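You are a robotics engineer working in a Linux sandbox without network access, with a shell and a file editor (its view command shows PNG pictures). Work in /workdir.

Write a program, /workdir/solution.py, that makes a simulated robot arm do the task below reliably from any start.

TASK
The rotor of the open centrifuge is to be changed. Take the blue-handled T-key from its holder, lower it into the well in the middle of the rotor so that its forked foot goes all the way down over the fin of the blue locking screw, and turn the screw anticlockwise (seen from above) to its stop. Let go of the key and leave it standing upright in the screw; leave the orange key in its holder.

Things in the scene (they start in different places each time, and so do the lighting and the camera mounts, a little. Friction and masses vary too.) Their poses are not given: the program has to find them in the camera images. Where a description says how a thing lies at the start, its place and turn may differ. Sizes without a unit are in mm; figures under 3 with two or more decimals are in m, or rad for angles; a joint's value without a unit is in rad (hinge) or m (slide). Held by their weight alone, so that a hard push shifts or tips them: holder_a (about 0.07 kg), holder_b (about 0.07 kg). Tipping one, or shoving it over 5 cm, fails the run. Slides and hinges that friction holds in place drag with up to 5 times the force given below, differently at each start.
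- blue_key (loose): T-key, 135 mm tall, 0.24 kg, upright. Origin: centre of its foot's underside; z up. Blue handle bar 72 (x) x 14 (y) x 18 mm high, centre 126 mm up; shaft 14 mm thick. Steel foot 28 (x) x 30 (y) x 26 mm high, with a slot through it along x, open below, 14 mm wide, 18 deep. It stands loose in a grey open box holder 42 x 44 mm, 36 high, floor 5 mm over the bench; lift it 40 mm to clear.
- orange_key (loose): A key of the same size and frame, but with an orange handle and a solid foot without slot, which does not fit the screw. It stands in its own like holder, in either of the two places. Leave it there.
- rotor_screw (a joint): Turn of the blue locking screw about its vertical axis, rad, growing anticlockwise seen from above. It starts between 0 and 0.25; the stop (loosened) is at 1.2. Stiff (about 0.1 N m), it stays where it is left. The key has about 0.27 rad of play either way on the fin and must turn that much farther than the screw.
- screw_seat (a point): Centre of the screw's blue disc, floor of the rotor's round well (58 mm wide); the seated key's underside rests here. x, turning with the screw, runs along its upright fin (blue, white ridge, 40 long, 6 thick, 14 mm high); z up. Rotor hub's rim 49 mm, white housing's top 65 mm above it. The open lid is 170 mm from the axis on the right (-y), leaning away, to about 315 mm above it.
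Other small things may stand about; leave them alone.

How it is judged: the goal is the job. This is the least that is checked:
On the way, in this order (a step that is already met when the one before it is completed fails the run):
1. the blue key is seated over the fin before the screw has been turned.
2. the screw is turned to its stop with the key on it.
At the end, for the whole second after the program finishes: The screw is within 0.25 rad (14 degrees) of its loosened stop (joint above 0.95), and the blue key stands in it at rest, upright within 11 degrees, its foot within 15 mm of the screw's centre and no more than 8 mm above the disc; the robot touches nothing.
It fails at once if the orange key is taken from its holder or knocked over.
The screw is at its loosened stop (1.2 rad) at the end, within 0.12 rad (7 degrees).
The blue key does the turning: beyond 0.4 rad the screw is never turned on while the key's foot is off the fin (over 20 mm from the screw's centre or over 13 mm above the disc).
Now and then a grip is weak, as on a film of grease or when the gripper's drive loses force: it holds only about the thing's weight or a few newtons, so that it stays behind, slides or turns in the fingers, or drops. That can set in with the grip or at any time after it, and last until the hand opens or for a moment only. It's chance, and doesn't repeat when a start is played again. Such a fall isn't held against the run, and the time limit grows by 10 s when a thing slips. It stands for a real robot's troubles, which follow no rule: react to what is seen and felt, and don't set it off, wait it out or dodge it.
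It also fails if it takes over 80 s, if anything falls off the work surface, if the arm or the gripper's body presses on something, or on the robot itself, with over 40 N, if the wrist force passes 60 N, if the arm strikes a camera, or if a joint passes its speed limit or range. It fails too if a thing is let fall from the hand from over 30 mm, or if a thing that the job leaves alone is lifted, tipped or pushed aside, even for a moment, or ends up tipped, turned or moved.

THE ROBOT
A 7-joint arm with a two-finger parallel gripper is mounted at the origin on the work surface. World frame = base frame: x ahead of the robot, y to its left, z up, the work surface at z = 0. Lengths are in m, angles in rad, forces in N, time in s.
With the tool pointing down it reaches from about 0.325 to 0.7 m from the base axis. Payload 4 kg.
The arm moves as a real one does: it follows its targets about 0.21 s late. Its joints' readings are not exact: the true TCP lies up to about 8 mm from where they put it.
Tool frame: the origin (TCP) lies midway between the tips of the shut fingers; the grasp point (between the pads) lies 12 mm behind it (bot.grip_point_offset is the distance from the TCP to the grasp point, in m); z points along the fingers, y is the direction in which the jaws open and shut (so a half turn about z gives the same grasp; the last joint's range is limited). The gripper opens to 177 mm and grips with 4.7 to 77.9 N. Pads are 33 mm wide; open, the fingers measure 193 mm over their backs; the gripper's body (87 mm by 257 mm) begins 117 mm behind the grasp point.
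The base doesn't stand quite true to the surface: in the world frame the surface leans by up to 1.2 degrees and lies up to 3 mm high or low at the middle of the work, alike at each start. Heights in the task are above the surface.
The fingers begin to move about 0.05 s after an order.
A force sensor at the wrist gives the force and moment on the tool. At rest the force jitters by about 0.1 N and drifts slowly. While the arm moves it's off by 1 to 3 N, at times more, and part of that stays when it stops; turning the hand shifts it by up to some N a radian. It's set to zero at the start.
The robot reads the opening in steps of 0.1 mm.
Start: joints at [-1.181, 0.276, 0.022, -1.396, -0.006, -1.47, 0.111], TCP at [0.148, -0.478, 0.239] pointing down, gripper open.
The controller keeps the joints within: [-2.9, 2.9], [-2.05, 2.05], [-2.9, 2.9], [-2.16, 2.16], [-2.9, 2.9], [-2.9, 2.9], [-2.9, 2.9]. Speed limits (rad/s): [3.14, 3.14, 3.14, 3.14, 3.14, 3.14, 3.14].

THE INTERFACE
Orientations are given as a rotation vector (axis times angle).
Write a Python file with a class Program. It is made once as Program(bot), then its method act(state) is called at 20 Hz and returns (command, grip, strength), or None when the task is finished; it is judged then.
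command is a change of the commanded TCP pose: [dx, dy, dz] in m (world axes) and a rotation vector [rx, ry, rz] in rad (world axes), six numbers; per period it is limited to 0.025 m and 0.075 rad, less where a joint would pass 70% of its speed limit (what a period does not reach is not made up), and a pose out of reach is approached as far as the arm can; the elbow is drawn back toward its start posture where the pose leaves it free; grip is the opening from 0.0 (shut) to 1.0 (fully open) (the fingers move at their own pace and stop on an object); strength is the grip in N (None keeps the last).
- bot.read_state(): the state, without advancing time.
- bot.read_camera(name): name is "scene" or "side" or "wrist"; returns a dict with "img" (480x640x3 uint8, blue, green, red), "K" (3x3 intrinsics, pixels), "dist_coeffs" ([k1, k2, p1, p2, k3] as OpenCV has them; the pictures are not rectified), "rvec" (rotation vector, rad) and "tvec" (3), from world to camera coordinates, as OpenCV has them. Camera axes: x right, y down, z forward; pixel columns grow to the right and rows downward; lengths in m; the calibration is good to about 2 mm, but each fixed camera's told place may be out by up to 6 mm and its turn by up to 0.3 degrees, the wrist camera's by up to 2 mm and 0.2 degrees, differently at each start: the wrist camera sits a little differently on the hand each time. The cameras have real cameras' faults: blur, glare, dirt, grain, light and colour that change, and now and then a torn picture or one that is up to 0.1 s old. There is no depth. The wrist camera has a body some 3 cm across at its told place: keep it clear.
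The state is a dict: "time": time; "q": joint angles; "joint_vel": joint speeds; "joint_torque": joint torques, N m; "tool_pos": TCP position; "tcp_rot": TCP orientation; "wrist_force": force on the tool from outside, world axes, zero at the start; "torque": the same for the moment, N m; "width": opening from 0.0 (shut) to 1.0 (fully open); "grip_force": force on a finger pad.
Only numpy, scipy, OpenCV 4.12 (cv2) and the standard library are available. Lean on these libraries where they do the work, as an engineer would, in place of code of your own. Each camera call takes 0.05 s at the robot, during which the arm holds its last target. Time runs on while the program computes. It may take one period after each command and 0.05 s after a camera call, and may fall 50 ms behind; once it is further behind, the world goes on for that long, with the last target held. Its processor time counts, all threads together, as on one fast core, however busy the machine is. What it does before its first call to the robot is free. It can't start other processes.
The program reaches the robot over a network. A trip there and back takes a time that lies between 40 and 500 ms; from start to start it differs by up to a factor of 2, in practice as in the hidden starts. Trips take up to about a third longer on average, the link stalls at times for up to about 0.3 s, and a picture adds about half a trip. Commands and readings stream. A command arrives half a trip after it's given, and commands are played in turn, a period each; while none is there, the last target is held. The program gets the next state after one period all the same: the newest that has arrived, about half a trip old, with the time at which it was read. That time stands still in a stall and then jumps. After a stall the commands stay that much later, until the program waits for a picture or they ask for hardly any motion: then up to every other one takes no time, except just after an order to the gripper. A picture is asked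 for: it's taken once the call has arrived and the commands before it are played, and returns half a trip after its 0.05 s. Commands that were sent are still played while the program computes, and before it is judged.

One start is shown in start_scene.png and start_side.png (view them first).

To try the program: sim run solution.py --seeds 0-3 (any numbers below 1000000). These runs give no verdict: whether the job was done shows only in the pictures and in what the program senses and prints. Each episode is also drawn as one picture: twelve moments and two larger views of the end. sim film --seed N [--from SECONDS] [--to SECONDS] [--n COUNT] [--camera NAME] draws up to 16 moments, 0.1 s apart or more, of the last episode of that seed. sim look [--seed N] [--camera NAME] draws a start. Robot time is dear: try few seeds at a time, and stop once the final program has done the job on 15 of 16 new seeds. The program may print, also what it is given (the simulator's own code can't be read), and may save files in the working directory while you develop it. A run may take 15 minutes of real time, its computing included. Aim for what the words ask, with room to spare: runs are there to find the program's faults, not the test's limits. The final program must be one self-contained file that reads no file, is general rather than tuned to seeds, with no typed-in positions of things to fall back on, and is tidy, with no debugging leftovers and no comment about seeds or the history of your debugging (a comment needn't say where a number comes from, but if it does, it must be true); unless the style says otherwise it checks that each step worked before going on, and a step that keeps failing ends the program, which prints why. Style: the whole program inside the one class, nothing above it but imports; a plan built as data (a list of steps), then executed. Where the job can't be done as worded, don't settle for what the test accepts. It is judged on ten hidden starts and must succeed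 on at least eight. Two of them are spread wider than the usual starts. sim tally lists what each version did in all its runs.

View /workdir/start_scene.png

View /workdir/start_side.png

```bash
cd /workdir; ls -la; sim --help; sim run --help; sim look --help; sim film --help; nproc; python3 -V
```

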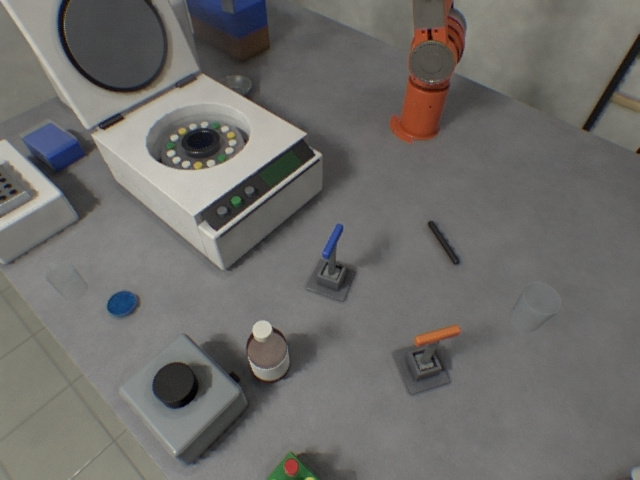

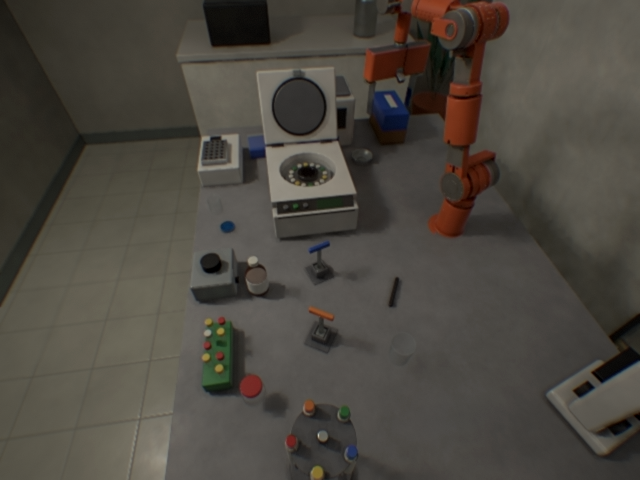

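```text
total 688
drwxr-xr-x  3 agent agent   4096 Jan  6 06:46 .
drwxr-xr-x 23 root  root    4096 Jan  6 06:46 ..
drwxr-xr-x  2 agent agent   4096 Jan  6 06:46 pics
-rw-r--r--  1 agent agent 389089 Jan  1  1970 start_scene.png
-rw-r--r--  1 agent agent 302180 Jan  1  1970 start_side.png
usage: sim [-h] {run,look,film,tally} ...

positional arguments:
  {run,look,film,tally}

options:
  -h, --help            show this help message and exit
usage: sim run [-h] [--seeds SEEDS] [--film] program

positional arguments:
  program

options:
  -h, --help     show this help message and exit
  --seeds SEEDS
  --film
usage: sim look [-h] [--seed SEED] [--camera CAMERA]

options:
  -h, --help       show this help message and exit
  --seed SEED
  --camera CAMERA
usage: sim film [-h] [--seed SEED] [--from START] [--to STOP] [--n N]
                [--camera CAMERA]

options:
  -h, --help       show this help message and exit
  --seed SEED
  --from START
  --to STOP
  --n N
  --camera CAMERA
4
Python 3.13.15
```

```bash
cd /workdir; for s in 0 1 2 3; do sim look --seed $s; done; sim look --seed 0 --camera wrist; ls pics; sim tally
```

```text
picture: /workdir/pics/look_1.png
picture: /workdir/pics/look_2.png
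picture: /workdir/pics/look_3.png
picture: /workdir/pics/look_4.png
picture: /workdir/pics/look_5.png
look_1.png
look_2.png
look_3.png
look_4.png
look_5.png
no runs yet
```

```bash
cd /workdir; python3 -c "
import cv2,numpy as np
I=[cv2.imread(f'pics/look_{i}.png') for i in range(1,6)]
print([i.shape for i in I])
cv2.imwrite('m.png',np.vstack([np.hstack(I[:2]),np.hstack(I[2:4])]))"
```

View /workdir/m.png

View /workdir/pics/look_5.png

```text
[(480, 640, 3), (480, 640, 3), (480, 640, 3), (480, 640, 3), (480, 640, 3)]
```

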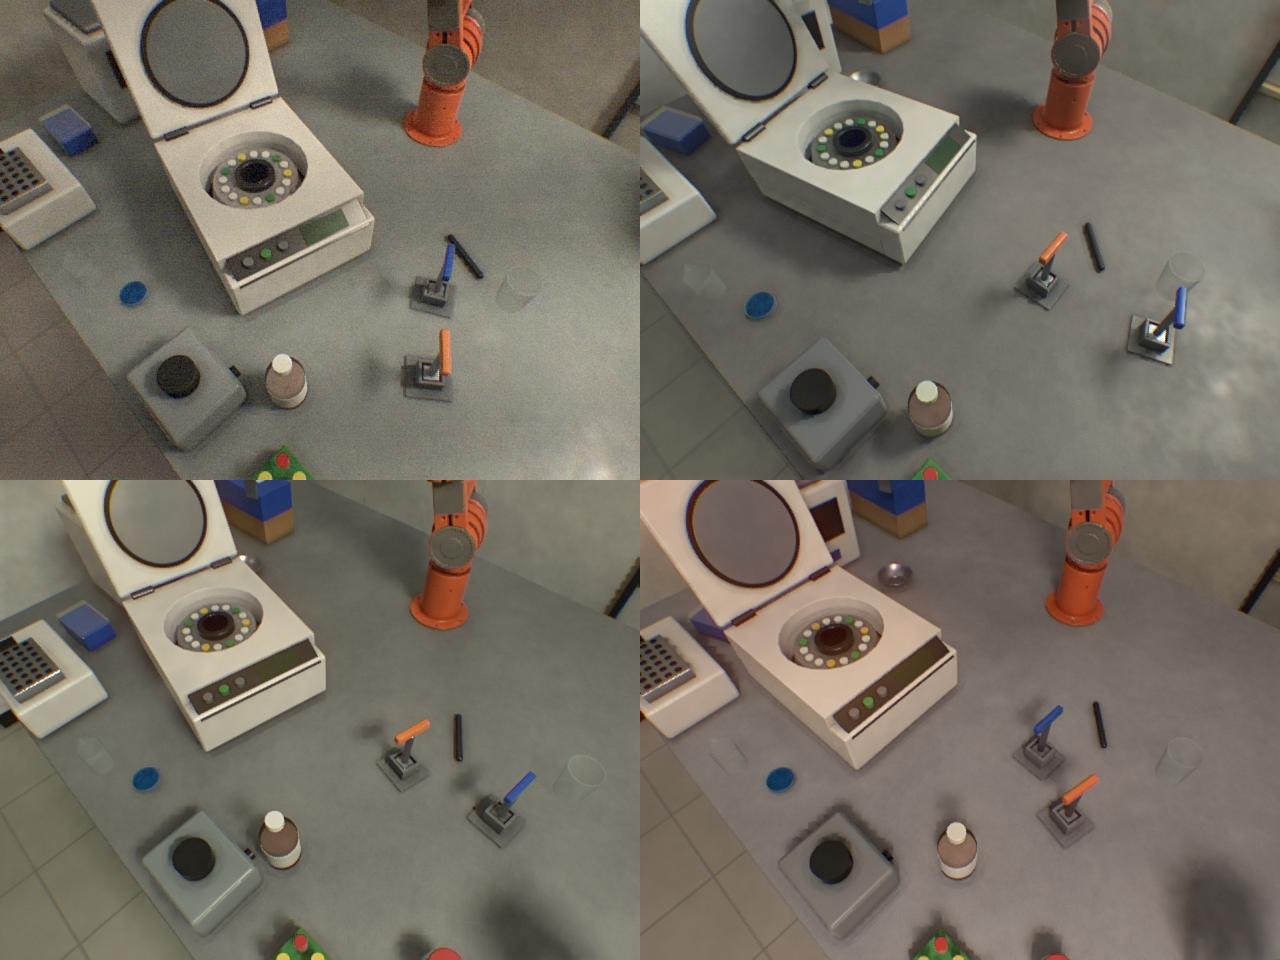

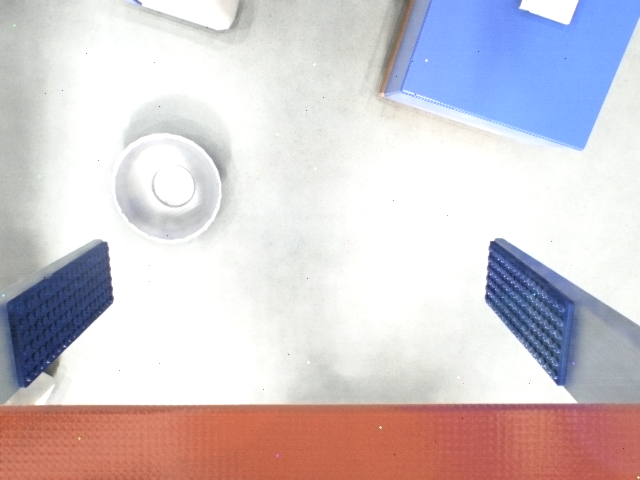

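```bash
cd /workdir; mkdir -p dev d; cat > dev/p0.py <<'E'
import numpy as np, cv2, pickle, time
from scipy.spatial.transform import Rotation as R
class Program:
    def __init__(s,bot):
        s.bot=bot
        np.set_printoptions(precision=4,suppress=True)
        st=bot.read_state(); print(st, bot.grip_point_offset, [a for a in dir(bot) if a[0]!='_'])
        out={'st':st}
        for n in ('scene','side','wrist'):
            c=bot.read_camera(n); out[n]=c
            Rm=R.from_rotvec(np.ravel(c['rvec'])).as_matrix(); p=-Rm.T@np.ravel(c['tvec'])
            print(n,list(c),c['K'],c['dist_coeffs'],p,Rm.T,bot.read_state()['time'])
        Rt=R.from_rotvec(st['tcp_rot']).as_matrix()
        print(Rt, Rt.T@(p-st['tool_pos']), Rt.T@Rm.T)
        pickle.dump(out,open('/workdir/d/p0.pkl','wb'))
    def act(s,st): return None
E
sim run dev/p0.py --seeds 0; ls d pics
```

```text
seed 0: ran (2.43 s)
  peaks (forces smoothed over 0.04 s; joint_speed as a share of its limit): {'wrist_N': 0.02, 'joint_speed': 0.0}
  printed:
    {'time': 0.0, 'q': array([-1.1799,  0.2757,  0.0261, -1.3963, -0.0041, -1.4711,  0.1118]), 'joint_vel': array([-0.001 , -0.0009, -0.0009,  0.0004,  0.0006,  0.002 , -0.    ]), 'joint_torque': array([  0.1398, -28.1843,  -0.6246,  15.4711,  -0.9881,   0.097 ,
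             0.0331]), 'tool_pos': array([ 0.1508, -0.4762,  0.2382]), 'tcp_rot': array([-2.53  ,  1.8567, -0.0004]), 'wrist_force': array([0., 0., 0.]), 'torque': array([-0.0014, -0.0009, -0.002 ]), 'grip_force': 0.0, 'width': 0.9999098083427284} 0.0115 ['MotionError', 'grip_point_offset', 'read_camera', 'read_state']
    scene ['img', 'K', 'dist_coeffs', 'rvec', 'tvec'] [[432.1133   0.     324.1533]
     [  0.     431.5667 239.7867]
     [  0.       0.       1.    ]] [-0.0562  0.0644  0.0006  0.0008 -0.0208] [0.8511 0.4291 0.775 ] [[-0.7056  0.5741 -0.4154]
     [ 0.7084  0.5852 -0.3946]
     [ 0.0166 -0.5727 -0.8196]] 0.2667
    side ['img', 'K', 'dist_coeffs', 'rvec', 'tvec'] [[348.24   0.   324.18]
     [  0.   348.24 243.7 ]
     [  0.     0.     1.  ]] [0. 0. 0. 0. 0.] [0.6449 0.8311 0.9276] [[-0.9884  0.0974 -0.1169]
     [ 0.1506  0.7359 -0.6601]
     [ 0.0217 -0.67   -0.742 ]] 0.6417
    wrist ['img', 'K', 'dist_coeffs', 'rvec', 'tvec'] [[492.14   0.   316.42]
     [  0.   492.14 217.2 ]
     [  0.     0.     1.  ]] [0. 0. 0. 0. 0.] [ 0.1647 -0.5525  0.4626] [[-0.9539 -0.2931 -0.0654]
     [-0.3003  0.9289  0.2166]
     [-0.0027  0.2263 -0.9741]] 1.025
    [[ 0.2999 -0.954   0.0022]
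     [-0.954  -0.2999  0.0026]
     [-0.0018 -0.0029 -1.    ]] [ 0.0766  0.009  -0.2245] [[ 0.0004 -0.9745 -0.2245]
     [ 1.      0.0003  0.0003]
     [-0.0002 -0.2245  0.9745]]
1 run
d:
p0.pkl

pics:
look_1.png
look_2.png
look_3.png
look_4.png
look_5.png
```

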